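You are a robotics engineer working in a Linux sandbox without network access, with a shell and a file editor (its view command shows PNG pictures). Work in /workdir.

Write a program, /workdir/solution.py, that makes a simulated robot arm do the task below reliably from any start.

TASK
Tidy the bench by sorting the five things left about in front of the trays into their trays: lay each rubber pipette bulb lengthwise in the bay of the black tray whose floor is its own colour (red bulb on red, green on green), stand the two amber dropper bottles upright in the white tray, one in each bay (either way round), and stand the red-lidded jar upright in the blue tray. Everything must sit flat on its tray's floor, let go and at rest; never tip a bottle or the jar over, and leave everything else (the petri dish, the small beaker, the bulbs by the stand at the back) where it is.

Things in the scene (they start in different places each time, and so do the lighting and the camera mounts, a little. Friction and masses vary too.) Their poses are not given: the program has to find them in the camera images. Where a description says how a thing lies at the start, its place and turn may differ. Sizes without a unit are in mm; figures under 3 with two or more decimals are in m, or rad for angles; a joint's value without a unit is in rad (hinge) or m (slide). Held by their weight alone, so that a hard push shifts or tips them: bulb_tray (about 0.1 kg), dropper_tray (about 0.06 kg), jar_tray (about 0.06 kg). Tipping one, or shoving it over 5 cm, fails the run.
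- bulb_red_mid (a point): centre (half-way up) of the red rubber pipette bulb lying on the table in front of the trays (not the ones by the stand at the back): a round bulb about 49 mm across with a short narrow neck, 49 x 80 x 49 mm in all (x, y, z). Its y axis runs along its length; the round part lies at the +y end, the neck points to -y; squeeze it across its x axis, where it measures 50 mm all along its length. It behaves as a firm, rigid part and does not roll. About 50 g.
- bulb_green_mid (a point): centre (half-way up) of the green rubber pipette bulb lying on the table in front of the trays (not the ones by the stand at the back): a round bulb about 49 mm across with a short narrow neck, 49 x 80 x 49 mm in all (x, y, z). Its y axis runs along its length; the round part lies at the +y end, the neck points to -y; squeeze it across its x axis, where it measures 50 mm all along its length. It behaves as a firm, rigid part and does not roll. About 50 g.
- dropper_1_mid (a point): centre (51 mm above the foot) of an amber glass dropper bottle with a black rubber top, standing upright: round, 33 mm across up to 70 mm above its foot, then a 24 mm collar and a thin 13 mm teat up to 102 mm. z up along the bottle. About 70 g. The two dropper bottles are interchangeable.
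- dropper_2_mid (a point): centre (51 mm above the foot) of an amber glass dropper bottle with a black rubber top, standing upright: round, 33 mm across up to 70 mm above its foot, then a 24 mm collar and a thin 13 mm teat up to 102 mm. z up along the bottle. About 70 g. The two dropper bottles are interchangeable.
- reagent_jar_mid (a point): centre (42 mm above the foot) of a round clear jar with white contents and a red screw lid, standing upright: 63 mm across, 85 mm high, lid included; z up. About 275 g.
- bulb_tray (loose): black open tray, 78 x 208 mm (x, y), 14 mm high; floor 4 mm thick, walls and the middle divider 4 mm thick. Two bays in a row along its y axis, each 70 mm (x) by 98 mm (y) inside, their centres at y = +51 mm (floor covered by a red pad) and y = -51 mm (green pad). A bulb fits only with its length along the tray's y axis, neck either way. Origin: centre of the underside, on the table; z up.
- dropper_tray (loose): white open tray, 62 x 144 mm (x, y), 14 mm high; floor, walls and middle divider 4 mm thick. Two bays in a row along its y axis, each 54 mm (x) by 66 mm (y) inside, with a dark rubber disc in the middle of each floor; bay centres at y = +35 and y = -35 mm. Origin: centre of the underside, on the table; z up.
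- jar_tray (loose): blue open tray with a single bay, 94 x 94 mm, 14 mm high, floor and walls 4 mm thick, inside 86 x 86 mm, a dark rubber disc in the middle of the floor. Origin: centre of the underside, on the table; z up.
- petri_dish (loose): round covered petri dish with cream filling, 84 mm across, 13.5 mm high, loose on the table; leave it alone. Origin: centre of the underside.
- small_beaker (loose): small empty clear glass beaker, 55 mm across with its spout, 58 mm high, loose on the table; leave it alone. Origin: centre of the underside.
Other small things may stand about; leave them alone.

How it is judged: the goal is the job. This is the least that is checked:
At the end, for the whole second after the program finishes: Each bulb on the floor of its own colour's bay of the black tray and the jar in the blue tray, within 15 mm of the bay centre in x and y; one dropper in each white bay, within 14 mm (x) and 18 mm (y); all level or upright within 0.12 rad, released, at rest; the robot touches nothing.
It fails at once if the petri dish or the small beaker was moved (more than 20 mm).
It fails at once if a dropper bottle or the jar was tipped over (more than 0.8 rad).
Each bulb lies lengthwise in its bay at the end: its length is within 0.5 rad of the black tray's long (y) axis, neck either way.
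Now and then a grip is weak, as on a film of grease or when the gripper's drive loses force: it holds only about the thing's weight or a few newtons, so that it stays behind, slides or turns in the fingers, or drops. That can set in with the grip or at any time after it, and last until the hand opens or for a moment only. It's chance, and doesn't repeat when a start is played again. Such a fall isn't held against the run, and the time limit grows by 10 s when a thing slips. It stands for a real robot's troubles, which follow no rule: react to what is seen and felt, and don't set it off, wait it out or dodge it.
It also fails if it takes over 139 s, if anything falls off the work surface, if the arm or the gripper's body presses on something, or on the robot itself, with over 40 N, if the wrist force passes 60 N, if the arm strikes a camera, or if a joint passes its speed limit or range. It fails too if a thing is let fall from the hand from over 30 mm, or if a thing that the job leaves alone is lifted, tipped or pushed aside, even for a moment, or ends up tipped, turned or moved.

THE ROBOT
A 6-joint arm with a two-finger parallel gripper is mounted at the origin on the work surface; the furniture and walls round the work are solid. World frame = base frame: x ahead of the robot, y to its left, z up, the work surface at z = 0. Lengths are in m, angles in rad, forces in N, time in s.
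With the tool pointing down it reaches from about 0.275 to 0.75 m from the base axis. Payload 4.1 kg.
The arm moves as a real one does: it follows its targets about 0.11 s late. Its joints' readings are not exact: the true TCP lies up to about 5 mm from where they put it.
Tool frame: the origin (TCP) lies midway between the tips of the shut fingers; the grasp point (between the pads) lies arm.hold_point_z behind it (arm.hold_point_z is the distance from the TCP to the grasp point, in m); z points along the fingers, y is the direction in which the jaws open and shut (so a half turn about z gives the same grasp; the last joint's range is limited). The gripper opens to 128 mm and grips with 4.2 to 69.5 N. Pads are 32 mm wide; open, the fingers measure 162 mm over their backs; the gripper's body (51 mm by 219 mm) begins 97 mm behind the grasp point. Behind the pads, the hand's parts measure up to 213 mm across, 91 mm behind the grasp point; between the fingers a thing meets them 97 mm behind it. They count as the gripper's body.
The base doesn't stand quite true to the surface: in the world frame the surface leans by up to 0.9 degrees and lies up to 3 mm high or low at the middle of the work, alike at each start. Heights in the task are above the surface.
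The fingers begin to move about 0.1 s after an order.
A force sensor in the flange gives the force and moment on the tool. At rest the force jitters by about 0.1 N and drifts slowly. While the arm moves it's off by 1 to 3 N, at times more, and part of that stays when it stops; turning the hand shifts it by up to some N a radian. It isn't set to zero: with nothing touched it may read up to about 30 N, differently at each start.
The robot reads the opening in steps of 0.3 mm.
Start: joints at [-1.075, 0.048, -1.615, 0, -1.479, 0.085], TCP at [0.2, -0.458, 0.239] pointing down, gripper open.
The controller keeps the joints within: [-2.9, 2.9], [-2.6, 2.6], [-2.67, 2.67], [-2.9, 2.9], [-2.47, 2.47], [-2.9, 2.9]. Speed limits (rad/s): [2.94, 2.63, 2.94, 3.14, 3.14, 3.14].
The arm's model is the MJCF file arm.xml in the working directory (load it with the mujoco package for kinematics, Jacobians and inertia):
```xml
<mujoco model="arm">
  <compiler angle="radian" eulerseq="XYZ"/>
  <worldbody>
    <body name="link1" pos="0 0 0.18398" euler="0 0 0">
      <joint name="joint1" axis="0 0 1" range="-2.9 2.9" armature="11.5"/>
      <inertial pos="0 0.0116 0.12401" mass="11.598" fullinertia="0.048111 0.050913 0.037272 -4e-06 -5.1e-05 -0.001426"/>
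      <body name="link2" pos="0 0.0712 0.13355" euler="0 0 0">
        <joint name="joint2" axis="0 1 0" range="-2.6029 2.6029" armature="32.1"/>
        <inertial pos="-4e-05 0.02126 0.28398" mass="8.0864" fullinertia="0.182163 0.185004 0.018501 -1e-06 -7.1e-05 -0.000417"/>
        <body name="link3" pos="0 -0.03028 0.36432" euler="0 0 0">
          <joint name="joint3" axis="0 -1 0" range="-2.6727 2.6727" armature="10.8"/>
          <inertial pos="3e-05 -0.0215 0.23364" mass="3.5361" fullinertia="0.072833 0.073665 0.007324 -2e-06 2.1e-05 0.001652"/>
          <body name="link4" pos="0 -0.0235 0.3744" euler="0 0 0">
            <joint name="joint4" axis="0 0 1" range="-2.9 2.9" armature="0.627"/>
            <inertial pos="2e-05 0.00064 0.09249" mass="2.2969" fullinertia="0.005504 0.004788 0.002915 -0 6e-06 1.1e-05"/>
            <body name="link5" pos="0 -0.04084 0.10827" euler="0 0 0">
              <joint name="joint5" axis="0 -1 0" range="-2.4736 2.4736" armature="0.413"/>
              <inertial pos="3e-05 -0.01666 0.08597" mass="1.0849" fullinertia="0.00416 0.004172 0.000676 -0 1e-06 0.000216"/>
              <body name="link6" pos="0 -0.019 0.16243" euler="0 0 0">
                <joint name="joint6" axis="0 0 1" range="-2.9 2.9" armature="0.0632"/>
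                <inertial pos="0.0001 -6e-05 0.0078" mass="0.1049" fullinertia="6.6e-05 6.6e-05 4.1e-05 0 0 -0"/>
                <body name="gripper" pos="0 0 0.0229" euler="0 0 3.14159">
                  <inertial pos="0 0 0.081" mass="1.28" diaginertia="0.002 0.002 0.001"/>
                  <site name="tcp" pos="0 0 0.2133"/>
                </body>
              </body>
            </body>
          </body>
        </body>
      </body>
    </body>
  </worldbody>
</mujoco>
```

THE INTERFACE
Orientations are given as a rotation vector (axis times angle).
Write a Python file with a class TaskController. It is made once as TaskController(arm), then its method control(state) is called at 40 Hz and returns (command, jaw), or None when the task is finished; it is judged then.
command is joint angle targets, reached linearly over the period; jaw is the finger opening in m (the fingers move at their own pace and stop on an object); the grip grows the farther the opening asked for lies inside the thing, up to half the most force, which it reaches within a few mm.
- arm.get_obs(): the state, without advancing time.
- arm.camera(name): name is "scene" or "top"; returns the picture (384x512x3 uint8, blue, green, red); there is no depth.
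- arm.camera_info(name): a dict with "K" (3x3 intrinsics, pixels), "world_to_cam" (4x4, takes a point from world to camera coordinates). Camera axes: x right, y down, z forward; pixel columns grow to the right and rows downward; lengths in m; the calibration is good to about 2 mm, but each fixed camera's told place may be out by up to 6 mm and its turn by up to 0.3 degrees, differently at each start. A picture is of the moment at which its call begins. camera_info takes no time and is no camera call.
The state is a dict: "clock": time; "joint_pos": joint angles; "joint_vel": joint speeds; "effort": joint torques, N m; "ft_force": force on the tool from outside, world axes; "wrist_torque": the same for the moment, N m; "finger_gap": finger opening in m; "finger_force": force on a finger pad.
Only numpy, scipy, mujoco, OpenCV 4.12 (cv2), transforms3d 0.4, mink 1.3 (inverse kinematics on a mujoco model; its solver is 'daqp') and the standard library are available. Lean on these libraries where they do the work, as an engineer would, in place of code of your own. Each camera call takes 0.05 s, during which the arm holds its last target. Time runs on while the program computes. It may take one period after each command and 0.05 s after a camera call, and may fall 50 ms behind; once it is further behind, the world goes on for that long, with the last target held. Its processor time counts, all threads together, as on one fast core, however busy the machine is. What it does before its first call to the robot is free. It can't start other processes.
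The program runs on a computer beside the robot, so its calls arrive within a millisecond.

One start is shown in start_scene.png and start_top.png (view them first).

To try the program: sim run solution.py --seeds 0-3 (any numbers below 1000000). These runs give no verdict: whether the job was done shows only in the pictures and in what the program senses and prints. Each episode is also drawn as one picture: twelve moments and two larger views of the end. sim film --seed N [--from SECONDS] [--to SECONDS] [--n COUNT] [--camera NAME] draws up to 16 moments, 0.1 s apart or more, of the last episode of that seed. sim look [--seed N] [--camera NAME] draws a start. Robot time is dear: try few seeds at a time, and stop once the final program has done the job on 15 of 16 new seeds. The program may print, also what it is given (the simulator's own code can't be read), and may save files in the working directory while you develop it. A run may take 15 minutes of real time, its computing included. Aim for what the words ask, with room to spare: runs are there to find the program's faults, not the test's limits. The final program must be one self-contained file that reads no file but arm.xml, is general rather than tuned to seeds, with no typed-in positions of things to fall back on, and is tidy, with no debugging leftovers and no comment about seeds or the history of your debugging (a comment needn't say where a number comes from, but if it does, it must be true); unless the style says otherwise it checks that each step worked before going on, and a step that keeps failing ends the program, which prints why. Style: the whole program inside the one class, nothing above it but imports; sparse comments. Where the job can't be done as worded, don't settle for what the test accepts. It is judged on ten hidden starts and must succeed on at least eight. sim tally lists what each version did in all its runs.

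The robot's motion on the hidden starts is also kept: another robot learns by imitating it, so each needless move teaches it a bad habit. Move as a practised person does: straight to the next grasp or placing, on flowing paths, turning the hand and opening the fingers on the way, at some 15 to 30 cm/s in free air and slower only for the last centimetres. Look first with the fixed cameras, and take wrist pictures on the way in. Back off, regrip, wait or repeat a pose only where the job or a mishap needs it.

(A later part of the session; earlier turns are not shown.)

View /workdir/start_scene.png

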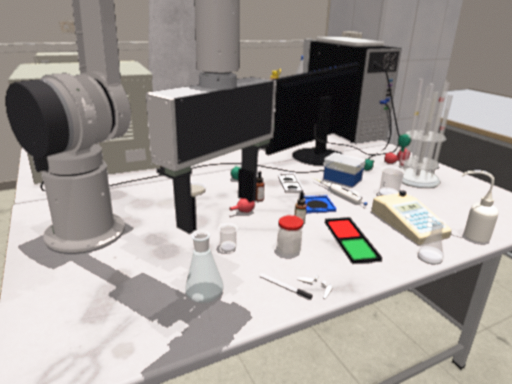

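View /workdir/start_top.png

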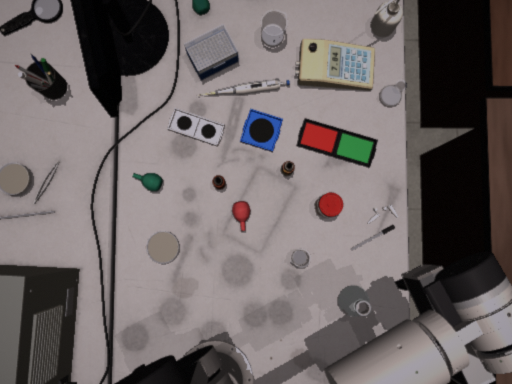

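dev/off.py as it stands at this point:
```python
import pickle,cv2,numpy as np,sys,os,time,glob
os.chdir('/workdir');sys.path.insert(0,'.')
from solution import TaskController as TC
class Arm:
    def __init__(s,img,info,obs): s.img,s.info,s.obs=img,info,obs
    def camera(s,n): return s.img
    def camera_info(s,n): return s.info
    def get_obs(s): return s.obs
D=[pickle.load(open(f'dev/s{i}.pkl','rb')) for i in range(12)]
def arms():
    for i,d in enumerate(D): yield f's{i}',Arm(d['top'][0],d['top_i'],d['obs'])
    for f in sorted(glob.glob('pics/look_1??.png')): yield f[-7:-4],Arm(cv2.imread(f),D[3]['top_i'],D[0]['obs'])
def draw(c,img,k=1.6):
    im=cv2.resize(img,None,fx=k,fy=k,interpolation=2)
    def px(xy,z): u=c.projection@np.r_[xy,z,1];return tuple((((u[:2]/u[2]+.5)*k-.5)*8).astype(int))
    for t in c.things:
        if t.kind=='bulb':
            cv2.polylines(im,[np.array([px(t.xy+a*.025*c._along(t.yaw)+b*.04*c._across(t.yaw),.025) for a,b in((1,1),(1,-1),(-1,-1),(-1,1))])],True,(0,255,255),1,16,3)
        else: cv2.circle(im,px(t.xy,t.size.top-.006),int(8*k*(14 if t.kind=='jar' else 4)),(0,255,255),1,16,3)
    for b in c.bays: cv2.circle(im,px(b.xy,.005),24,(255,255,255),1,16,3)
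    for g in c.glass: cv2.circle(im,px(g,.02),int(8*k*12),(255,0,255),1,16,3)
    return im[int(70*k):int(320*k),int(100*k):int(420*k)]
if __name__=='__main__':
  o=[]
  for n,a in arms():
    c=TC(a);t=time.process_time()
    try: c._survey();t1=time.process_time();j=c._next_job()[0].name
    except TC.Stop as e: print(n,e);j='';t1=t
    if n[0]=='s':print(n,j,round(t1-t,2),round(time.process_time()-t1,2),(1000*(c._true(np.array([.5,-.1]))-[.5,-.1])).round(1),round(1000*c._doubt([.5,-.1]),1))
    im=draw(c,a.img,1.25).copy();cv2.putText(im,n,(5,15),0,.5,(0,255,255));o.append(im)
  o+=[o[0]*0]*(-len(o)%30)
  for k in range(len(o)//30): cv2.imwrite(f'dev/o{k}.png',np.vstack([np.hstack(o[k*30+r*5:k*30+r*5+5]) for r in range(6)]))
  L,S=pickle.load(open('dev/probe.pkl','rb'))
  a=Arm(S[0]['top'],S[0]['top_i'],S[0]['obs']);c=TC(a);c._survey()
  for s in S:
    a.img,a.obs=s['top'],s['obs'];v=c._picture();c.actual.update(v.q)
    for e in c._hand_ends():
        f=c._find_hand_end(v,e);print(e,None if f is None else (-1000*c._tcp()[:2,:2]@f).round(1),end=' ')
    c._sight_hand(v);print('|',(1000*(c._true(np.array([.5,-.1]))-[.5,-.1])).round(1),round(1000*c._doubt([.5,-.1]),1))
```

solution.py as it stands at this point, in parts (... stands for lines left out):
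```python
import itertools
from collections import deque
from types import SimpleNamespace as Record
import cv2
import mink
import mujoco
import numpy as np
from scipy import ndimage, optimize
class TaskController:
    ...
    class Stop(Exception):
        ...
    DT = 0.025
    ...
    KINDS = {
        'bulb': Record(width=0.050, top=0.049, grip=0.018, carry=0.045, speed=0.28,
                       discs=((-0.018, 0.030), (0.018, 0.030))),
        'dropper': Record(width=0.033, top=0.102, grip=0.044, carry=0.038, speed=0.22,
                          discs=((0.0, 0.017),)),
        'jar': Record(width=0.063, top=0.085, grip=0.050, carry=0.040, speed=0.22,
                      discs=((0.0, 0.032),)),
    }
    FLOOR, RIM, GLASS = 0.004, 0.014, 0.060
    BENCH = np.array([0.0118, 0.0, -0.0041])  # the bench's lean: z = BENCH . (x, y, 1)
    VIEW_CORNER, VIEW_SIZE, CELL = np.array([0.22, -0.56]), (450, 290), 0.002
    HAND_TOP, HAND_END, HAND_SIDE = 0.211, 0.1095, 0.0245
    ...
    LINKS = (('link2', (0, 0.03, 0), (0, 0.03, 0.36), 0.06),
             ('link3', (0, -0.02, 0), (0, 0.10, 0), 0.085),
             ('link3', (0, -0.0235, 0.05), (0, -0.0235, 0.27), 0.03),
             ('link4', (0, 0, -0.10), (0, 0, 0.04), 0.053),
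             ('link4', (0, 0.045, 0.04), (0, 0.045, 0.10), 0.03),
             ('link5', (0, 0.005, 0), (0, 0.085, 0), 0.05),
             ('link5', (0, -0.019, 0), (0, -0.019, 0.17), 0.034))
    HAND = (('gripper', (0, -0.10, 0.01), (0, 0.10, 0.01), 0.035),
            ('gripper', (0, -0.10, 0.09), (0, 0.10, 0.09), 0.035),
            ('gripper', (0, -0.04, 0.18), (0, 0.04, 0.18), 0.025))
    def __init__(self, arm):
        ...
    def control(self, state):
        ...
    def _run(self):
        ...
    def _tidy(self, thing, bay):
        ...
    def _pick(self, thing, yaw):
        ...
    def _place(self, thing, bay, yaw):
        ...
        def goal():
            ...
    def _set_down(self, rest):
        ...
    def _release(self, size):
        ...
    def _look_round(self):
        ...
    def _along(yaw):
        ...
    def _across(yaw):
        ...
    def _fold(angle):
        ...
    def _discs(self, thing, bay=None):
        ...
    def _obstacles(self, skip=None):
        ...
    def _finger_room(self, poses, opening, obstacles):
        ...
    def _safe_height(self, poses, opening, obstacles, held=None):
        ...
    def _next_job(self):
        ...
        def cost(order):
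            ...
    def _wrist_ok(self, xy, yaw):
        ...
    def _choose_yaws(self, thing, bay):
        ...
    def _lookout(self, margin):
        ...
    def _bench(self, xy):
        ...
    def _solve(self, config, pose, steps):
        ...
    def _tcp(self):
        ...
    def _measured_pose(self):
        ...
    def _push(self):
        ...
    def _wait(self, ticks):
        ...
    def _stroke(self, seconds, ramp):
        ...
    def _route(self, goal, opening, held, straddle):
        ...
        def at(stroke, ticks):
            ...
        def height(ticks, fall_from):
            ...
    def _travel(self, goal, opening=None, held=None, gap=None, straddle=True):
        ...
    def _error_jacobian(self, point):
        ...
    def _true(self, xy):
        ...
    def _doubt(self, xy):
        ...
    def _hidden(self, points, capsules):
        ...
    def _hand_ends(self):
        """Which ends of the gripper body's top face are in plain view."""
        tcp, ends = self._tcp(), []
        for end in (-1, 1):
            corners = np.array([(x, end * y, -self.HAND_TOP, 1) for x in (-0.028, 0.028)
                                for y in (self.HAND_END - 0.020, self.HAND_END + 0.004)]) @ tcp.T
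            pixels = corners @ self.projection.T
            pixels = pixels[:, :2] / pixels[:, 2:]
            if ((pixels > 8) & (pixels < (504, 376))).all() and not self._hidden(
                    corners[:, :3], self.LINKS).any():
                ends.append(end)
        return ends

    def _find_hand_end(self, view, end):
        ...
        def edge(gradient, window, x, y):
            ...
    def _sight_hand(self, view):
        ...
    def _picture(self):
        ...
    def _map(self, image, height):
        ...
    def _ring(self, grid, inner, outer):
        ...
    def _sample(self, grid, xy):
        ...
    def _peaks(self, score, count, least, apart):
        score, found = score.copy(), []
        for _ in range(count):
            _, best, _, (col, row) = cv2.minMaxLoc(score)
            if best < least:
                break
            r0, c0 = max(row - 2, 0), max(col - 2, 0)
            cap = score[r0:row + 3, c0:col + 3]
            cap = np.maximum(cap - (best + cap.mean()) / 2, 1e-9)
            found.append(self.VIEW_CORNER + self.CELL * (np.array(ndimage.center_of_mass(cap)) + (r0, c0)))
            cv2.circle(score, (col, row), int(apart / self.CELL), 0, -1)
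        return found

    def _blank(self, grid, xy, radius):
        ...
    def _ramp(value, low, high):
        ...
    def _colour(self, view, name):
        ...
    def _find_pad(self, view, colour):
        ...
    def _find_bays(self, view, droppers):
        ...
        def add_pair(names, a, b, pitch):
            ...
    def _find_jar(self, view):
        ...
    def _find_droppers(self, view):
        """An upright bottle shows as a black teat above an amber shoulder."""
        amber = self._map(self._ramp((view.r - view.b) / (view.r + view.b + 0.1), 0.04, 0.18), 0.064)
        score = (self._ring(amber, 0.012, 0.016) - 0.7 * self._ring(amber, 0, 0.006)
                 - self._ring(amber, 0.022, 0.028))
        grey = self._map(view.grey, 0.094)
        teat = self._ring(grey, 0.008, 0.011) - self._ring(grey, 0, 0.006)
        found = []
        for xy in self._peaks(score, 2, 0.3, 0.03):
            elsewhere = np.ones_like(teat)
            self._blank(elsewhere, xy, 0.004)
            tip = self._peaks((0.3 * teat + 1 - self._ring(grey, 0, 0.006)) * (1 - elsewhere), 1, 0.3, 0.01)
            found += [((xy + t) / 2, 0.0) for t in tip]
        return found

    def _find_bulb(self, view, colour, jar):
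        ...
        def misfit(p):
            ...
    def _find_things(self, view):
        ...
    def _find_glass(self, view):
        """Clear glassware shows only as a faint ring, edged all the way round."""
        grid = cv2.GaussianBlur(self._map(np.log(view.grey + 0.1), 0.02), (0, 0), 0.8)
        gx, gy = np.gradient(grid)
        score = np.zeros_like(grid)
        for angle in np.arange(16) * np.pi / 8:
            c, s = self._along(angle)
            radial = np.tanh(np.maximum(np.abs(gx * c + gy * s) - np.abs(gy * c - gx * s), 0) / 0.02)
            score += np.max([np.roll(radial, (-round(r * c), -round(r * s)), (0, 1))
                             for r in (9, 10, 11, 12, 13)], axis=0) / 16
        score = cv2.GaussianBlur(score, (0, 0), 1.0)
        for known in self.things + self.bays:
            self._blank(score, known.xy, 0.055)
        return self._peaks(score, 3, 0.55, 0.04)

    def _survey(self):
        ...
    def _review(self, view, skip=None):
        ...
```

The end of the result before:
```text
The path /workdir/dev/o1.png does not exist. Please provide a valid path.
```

```bash
cd /workdir; ls pics | head -50 | tr '\n' ' '; python - <<'E'
import re
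s=open('dev/off.py').read()
s=s.replace("for f in sorted(glob.glob('pics/look_1??.png')): yield f[-7:-4],","for f in sorted(glob.glob('pics/look_*.png')):\n      if f!='pics/look_2.png': yield f[10:-4],")
open('dev/off.py','w').write(s)
s=open('solution.py').read()
s=s.replace("0) / 0.02)","0) / 0.035)").replace("self._peaks(score, 3, 0.55, 0.04)","self._peaks(score, 4, 0.42, 0.04)")
s=s.replace("for x in (-0.028, 0.028)","for x in (-0.02, 0.02)").replace("(self.HAND_END - 0.020, self.HAND_END + 0.004)","(self.HAND_END - 0.012, self.HAND_END)")
open('solution.py','w').write(s)
E
python dev/off.py | tail -22; cat > dev/marg.py <<'E'
from off import *
import collections
M=collections.defaultdict(list)
class T(TC):
    def _peaks(s,score,count,least,apart):
        f=TC._peaks(s,score,count+1,-9,apart); M[(sys._getframe(1).f_code.co_name,least)].append([s._sample(score,x)[0] for x in f]); return TC._peaks(s,score,count,least,apart)
for n,a in arms():
    try:T(a)._survey()
    except TC.Stop: pass
for k,v in M.items(): print(k,np.min(v,0).round(2),np.max(v,0).round(2))
E
python dev/marg.py
```

View /workdir/dev/o0.png

View /workdir/dev/o1.png

```text
film_13_1.png look_1.png look_10.png look_11.png look_12.png look_13.png look_14.png look_15.png look_16.png look_17.png look_18.png look_19.png look_2.png look_20.png look_21.png look_22.png look_23.png look_24.png look_25.png look_26.png look_27.png look_28.png look_29.png look_3.png look_30.png look_31.png look_32.png look_33.png look_34.png look_35.png look_36.png look_37.png look_38.png look_39.png look_4.png look_40.png look_41.png look_42.png look_5.png look_6.png look_7.png look_8.png look_9.png s1 red bulb 0.15 0.03 [0. 0.] 5.7
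s2 dropper 0.15 0.03 [0. 0.] 5.8
s3 red bulb 0.13 0.03 [0. 0.] 5.8
s4 green bulb 0.13 0.03 [0. 0.] 5.8
s5 dropper 0.13 0.03 [0. 0.] 5.7
s6 red bulb 0.13 0.03 [0. 0.] 5.8
s7 dropper 0.14 0.03 [0. 0.] 5.7
s8 jar 0.13 0.03 [0. 0.] 5.8
s9 red bulb 0.14 0.03 [0. 0.] 5.8
s10 green bulb 0.14 0.03 [0. 0.] 5.8
s11 green bulb 0.15 0.03 [0. 0.] 5.7
18 cannot find the dropper or its tray
| [0. 0.] 5.7
| [0. 0.] 5.7
1 [ 3.7 -9.1] | [ 3.9 -9.5] 1.7
-1 [ 5.5 -7.6] | [ 5.  -9.1] 1.3
| [ 5.  -9.1] 1.3
| [ 5.  -9.1] 1.3
| [ 5.  -9.1] 1.3
-1 [ 4. -9.] | [ 4.7 -9.4] 1.1
-1 [ 6. -9.] | [ 5.  -9.6] 0.9
1 [ 5. -9.] | [ 5.  -9.6] 0.9
('_find_jar', 0.72) [0.94 0.58] [0.97 0.63]
Traceback (most recent call last):
  File "/workdir/dev/marg.py", line 10, in <module>
    for k,v in M.items(): print(k,np.min(v,0).round(2),np.max(v,0).round(2))
                                  ~~~~~~^^^^^
ValueError: setting an array element with a sequence. The requested array has an inhomogeneous shape after 1 dimensions. The detected shape was (158,) + inhomogeneous part.
```

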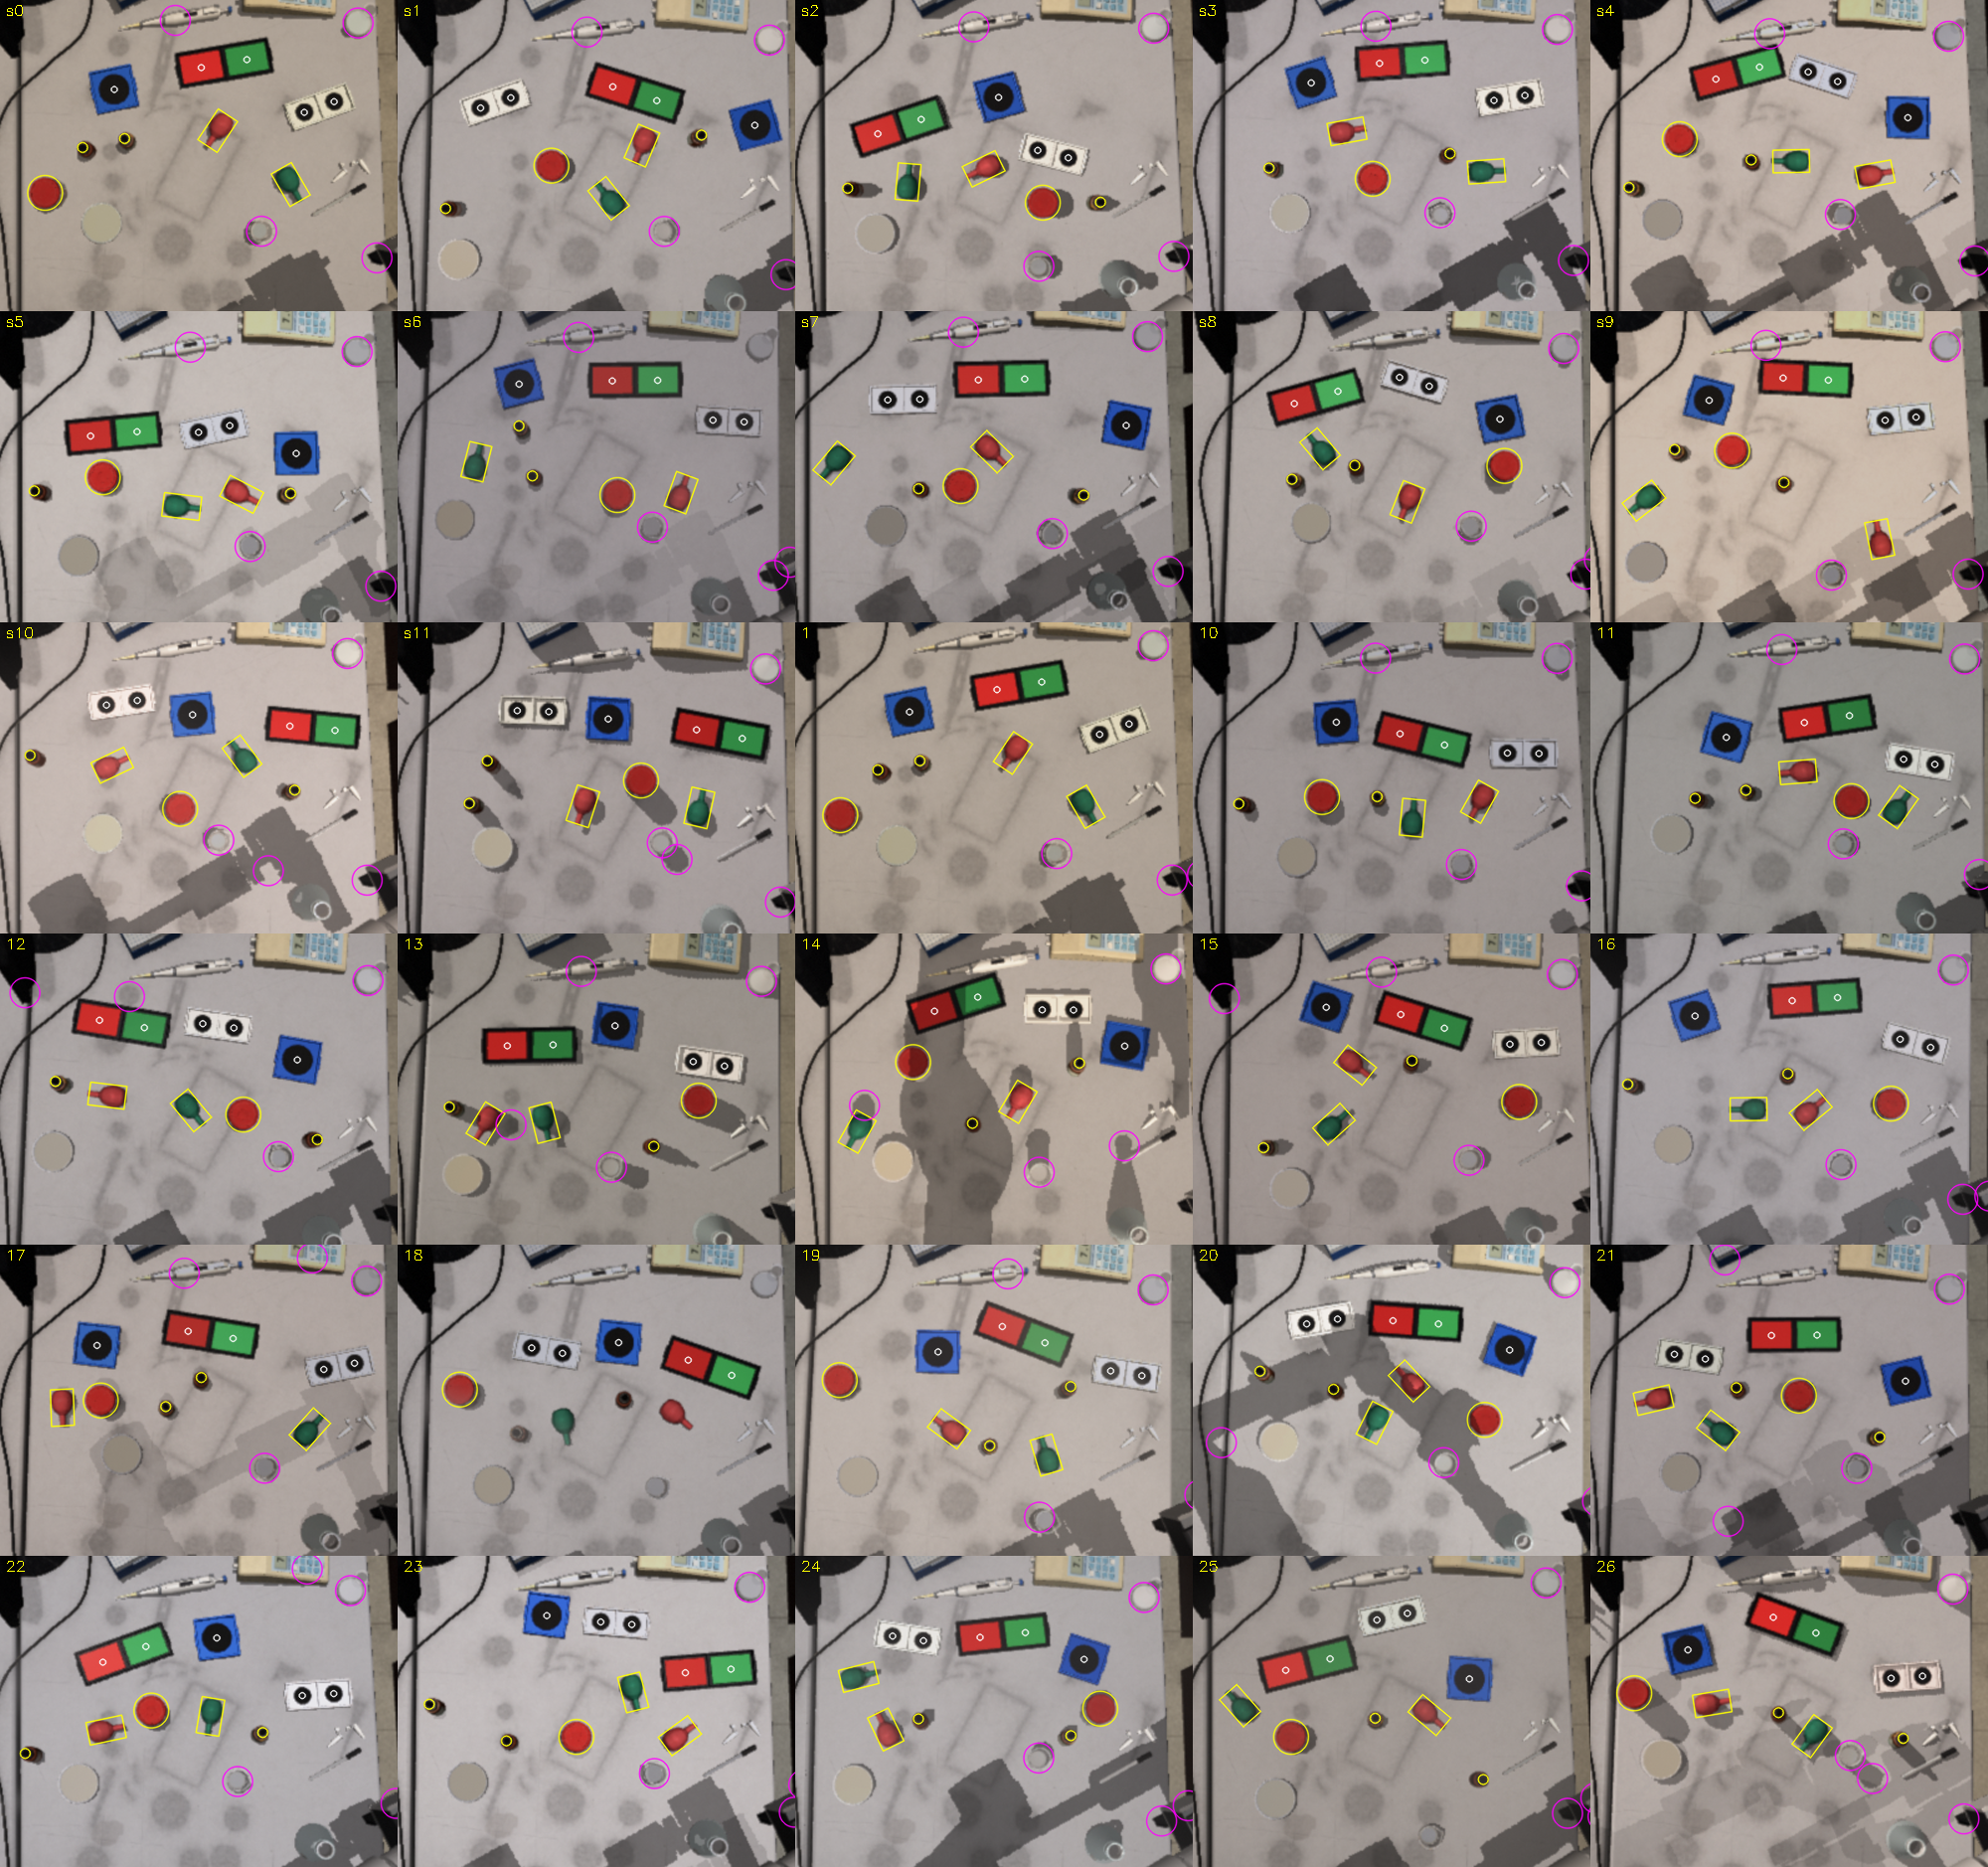

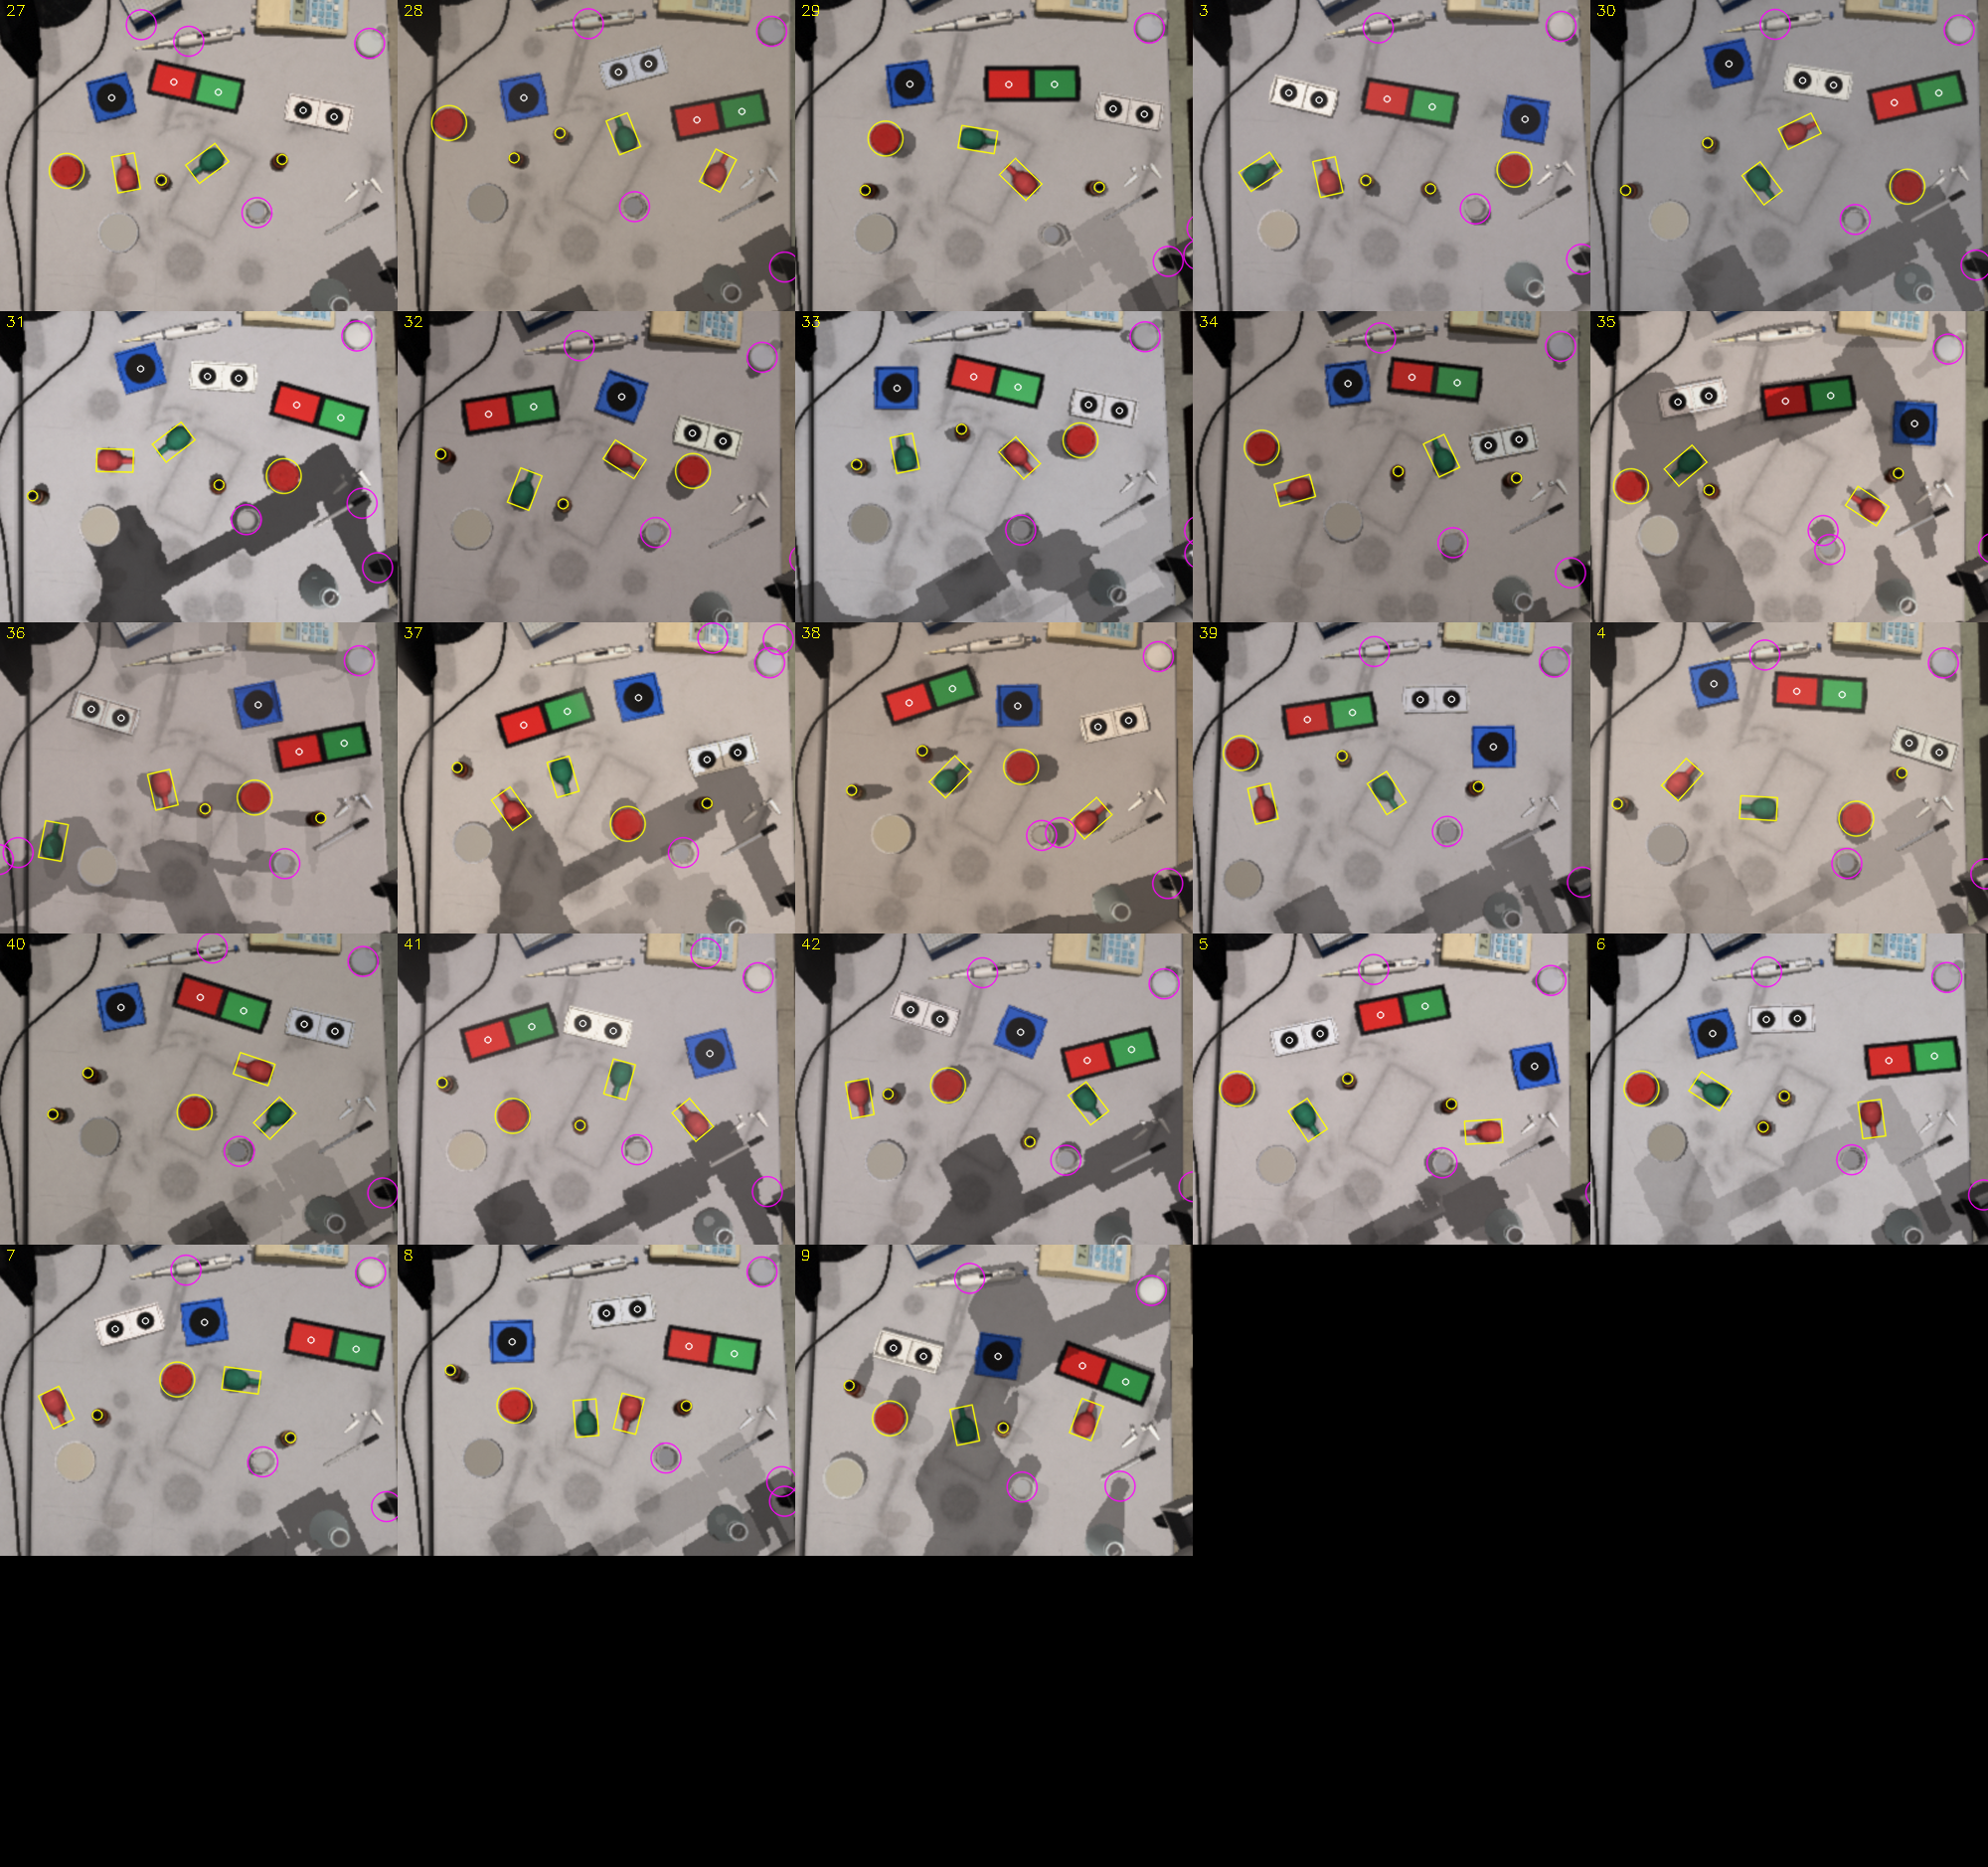

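```bash
cd /workdir; python - <<'E'
s=open('solution.py').read()
a=s.index("        amber = self._map(");b=s.index("        return found\n\n    def _find_bulb")
s=s[:a]+'''        warmth = (view.r - (view.g + view.b) / 2) / (view.r + view.g + 0.1)
        amber = self._map(self._ramp(warmth, 0.01, 0.10), 0.064)
        grey = self._map(view.grey, 0.094)
        teat = self._ring(grey, 0, 0.006)
        score = (self._ring(amber, 0.012, 0.016) - 0.7 * self._ring(amber, 0, 0.005)
                 - self._ring(amber, 0.022, 0.028) + 0.5 * (0.6 - teat))
        tip_score = 1 - teat + 0.3 * (self._ring(grey, 0.008, 0.011) - teat)
        found = []
        for xy in self._peaks(score, 2, 0.36, 0.03):
            elsewhere = np.ones_like(teat)
            self._blank(elsewhere, xy, 0.004)
            tip = self._peaks(tip_score * (1 - elsewhere), 1, 0.35, 0.01)
            found += [((xy + t) / 2, 0.0) for t in tip]
'''+s[b:]
s=s.replace('''        for known in self.things + self.bays:
            self._blank(score, known.xy, 0.055)
        return self._peaks(score, 4, 0.42, 0.04)''','''        for thing in self.things:
            self._blank(score, thing.xy, 0.065)
        x, y = np.indices(score.shape) * self.CELL + self.VIEW_CORNER[:, None, None]
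        left, right = (f(t.xy[1] for t in self.things) for f in (max, min))
        score[(x > min(b.xy[0] for b in self.bays) - 0.07) | (y > left + 0.08) | (y < right - 0.08)] = 0
        return self._peaks(score, 2, 0.3, 0.04)''')
open('solution.py','w').write(s)
E
sed -i 's/\[(sys._getframe(1).f_code.co_name,least)\]/[(sys._getframe(1).f_code.co_name,least,count)]/' dev/marg.py; python dev/marg.py;  python dev/off.py | grep cannot
cat > dev/wrap.py <<'E'

import pickle, time
_Base = TaskController
class TaskController(_Base):
    def __init__(s, arm):
        s.log=[]; s.pics=[]; s.ev=[]; super().__init__(arm); s.tag='%.4f'%abs(s.eye[0]*s.eye[1]*10)
    def _picture(s):
        cam=s.arm.camera; A=s.arm
        class P:
            get_obs=staticmethod(A.get_obs)
            def camera(_,n):
                o=A.get_obs(); im=cam(n); s.pics.append((o,im)); return im
        s.arm=P(); v=super()._picture(); s.arm=A; return v
    def _find_hand_end(s,v,e):
        f=super()._find_hand_end(v,e); s.ev.append('%.1f hand %s'%(s.state['clock'],None if f is None else (-1000*s._tcp()[:2,:2]@f).round(1))); return f
    def _tidy(s,t,b):
        s.ev.append('\n %.1f JOB %s %s'%(s.state['clock'],t.name,t.xy.round(3))); return (yield from super()._tidy(t,b))
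    def _set_down(s,rest):
        h=yield from super()._set_down(rest); s.ev.append('down %s'%(None if h is None else round(1000*(h-rest),1))); return h
    def _travel(s,*a,**k):
        r=yield from super()._travel(*a,**k)
        if r: s.ev.append('%.2f !!%s'%(s.state['clock'],r))
        return r
    def control(s,st):
        r=super().control(st); s.log.append((st,s.pose.copy(),s.jaw))
        if r is None:
            print(s.tag,'; '.join(s.ev))
            print('END',[(t.name,None if t.bay is None else (1000*(t.xy-t.bay.xy)).round(1).tolist(),round(float(s._fold(t.yaw-t.bay.yaw)),2) if t.bay and t.kind=='bulb' else '') for t in s.things])
            pickle.dump(dict(log=s.log,pics=s.pics,info=s.arm.camera_info('top'),scene=s.arm.camera('scene')),open('/workdir/dev/run_%s.pkl'%s.tag,'wb'))
        return r
E
cat solution.py dev/wrap.py > dev/d.py; sim run dev/d.py --seeds 0-1
```

```text
('_find_jar', 0.72, 1) [0.94 0.58] [0.97 0.63]
('_find_droppers', 0.36, 2) [0.67 0.55 0.23] [1.1  0.98 0.49]
('_find_droppers', 0.35, 1) [0.6 0. ] [1.02 0.  ]
('_find_bulb', 0.5, 1) [0.75 0.49] [0.92 0.5 ]
('_find_bays', 0.6, 1) [0.84 0.21] [0.94 0.33]
('_find_bays', 0.35, 6) [0.6  0.54 0.45 0.34 0.29 0.29 0.28] [0.9  0.89 0.7  0.57 0.51 0.49 0.49]
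('_find_glass', 0.3, 2) [0.57 0.43 0.4 ] [0.99 0.83 0.76]
seed 0: ran (35.33 s, 0.13 s of it while the program computed)
  peaks (forces smoothed over 0.04 s; joint_speed as a share of its limit): {'wrist_N': 24.89, 'joint_speed': 0.59}
  printed:
    The green bulb did not meet the floor as expected.
    All five things are in their trays.
    0.2599 
     0.0 JOB red bulb [ 0.523 -0.19 ]; 1.2 hand [-4.5 -2.6]; 2.5 hand [-3.6 -3.4]; down 1.7; 
     5.3 JOB green bulb [ 0.409 -0.118]; 7.2 hand [-3.5 -2.8]; down None; 
     12.7 JOB green bulb [ 0.626 -0.225]; down 1.1; 
     16.0 JOB dropper [ 0.536 -0.306]; down 1.0; 
     21.3 JOB dropper [0.384 0.214]; 23.6 hand [-3.8 -3.5]; down -2.0; 
     26.7 JOB jar [0.474 0.002]; 28.6 hand [-3.6 -3. ]; down 1.7
    END [('jar', [0.0, 0.0], ''), ('dropper', [0.0, 0.0], ''), ('dropper', [0.0, 0.0], ''), ('red bulb', [0.0, 0.0], 0.0), ('green bulb', [0.0, 0.0], 0.0)]
seed 1: ran (31.01 s, 0.13 s of it while the program computed)
  peaks (forces smoothed over 0.04 s; joint_speed as a share of its limit): {'wrist_N': 15.1, 'joint_speed': 0.73}
  printed:
    All five things are in their trays.
    0.2974 
     0.0 JOB green bulb [ 0.401 -0.304]; 2.3 hand [ 1.9 -9.8]; down 2.0; 
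     5.1 JOB red bulb [ 0.52  -0.151]; 6.7 hand [  4.1 -10.7]; down 2.3; 
     9.3 JOB dropper [0.498 0.042]; 11.3 hand [ 5.1 -9.8]; 11.3 hand [ 4.8 -7.9]; down 1.7; 
     15.1 JOB dropper [0.481 0.128]; 18.3 hand [ 5.4 -8.5]; 18.3 hand [ 5.3 -7.5]; down 1.5; 
     22.2 JOB jar [0.392 0.208]; 25.4 hand [ 5.3 -8. ]; 25.4 hand [ 5.6 -6. ]; down 1.2
    END [('jar', [0.0, 0.0], ''), ('dropper', [0.0, 0.0], ''), ('dropper', [0.0, 0.0], ''), ('red bulb', [0.0, 0.0], 0.0), ('green bulb', [0.0, 0.0], 0.0)]
seed 0 drawn, picture: /workdir/pics/film_15_0.png
seed 1 drawn, picture: /workdir/pics/film_15_1.png
2 run
```

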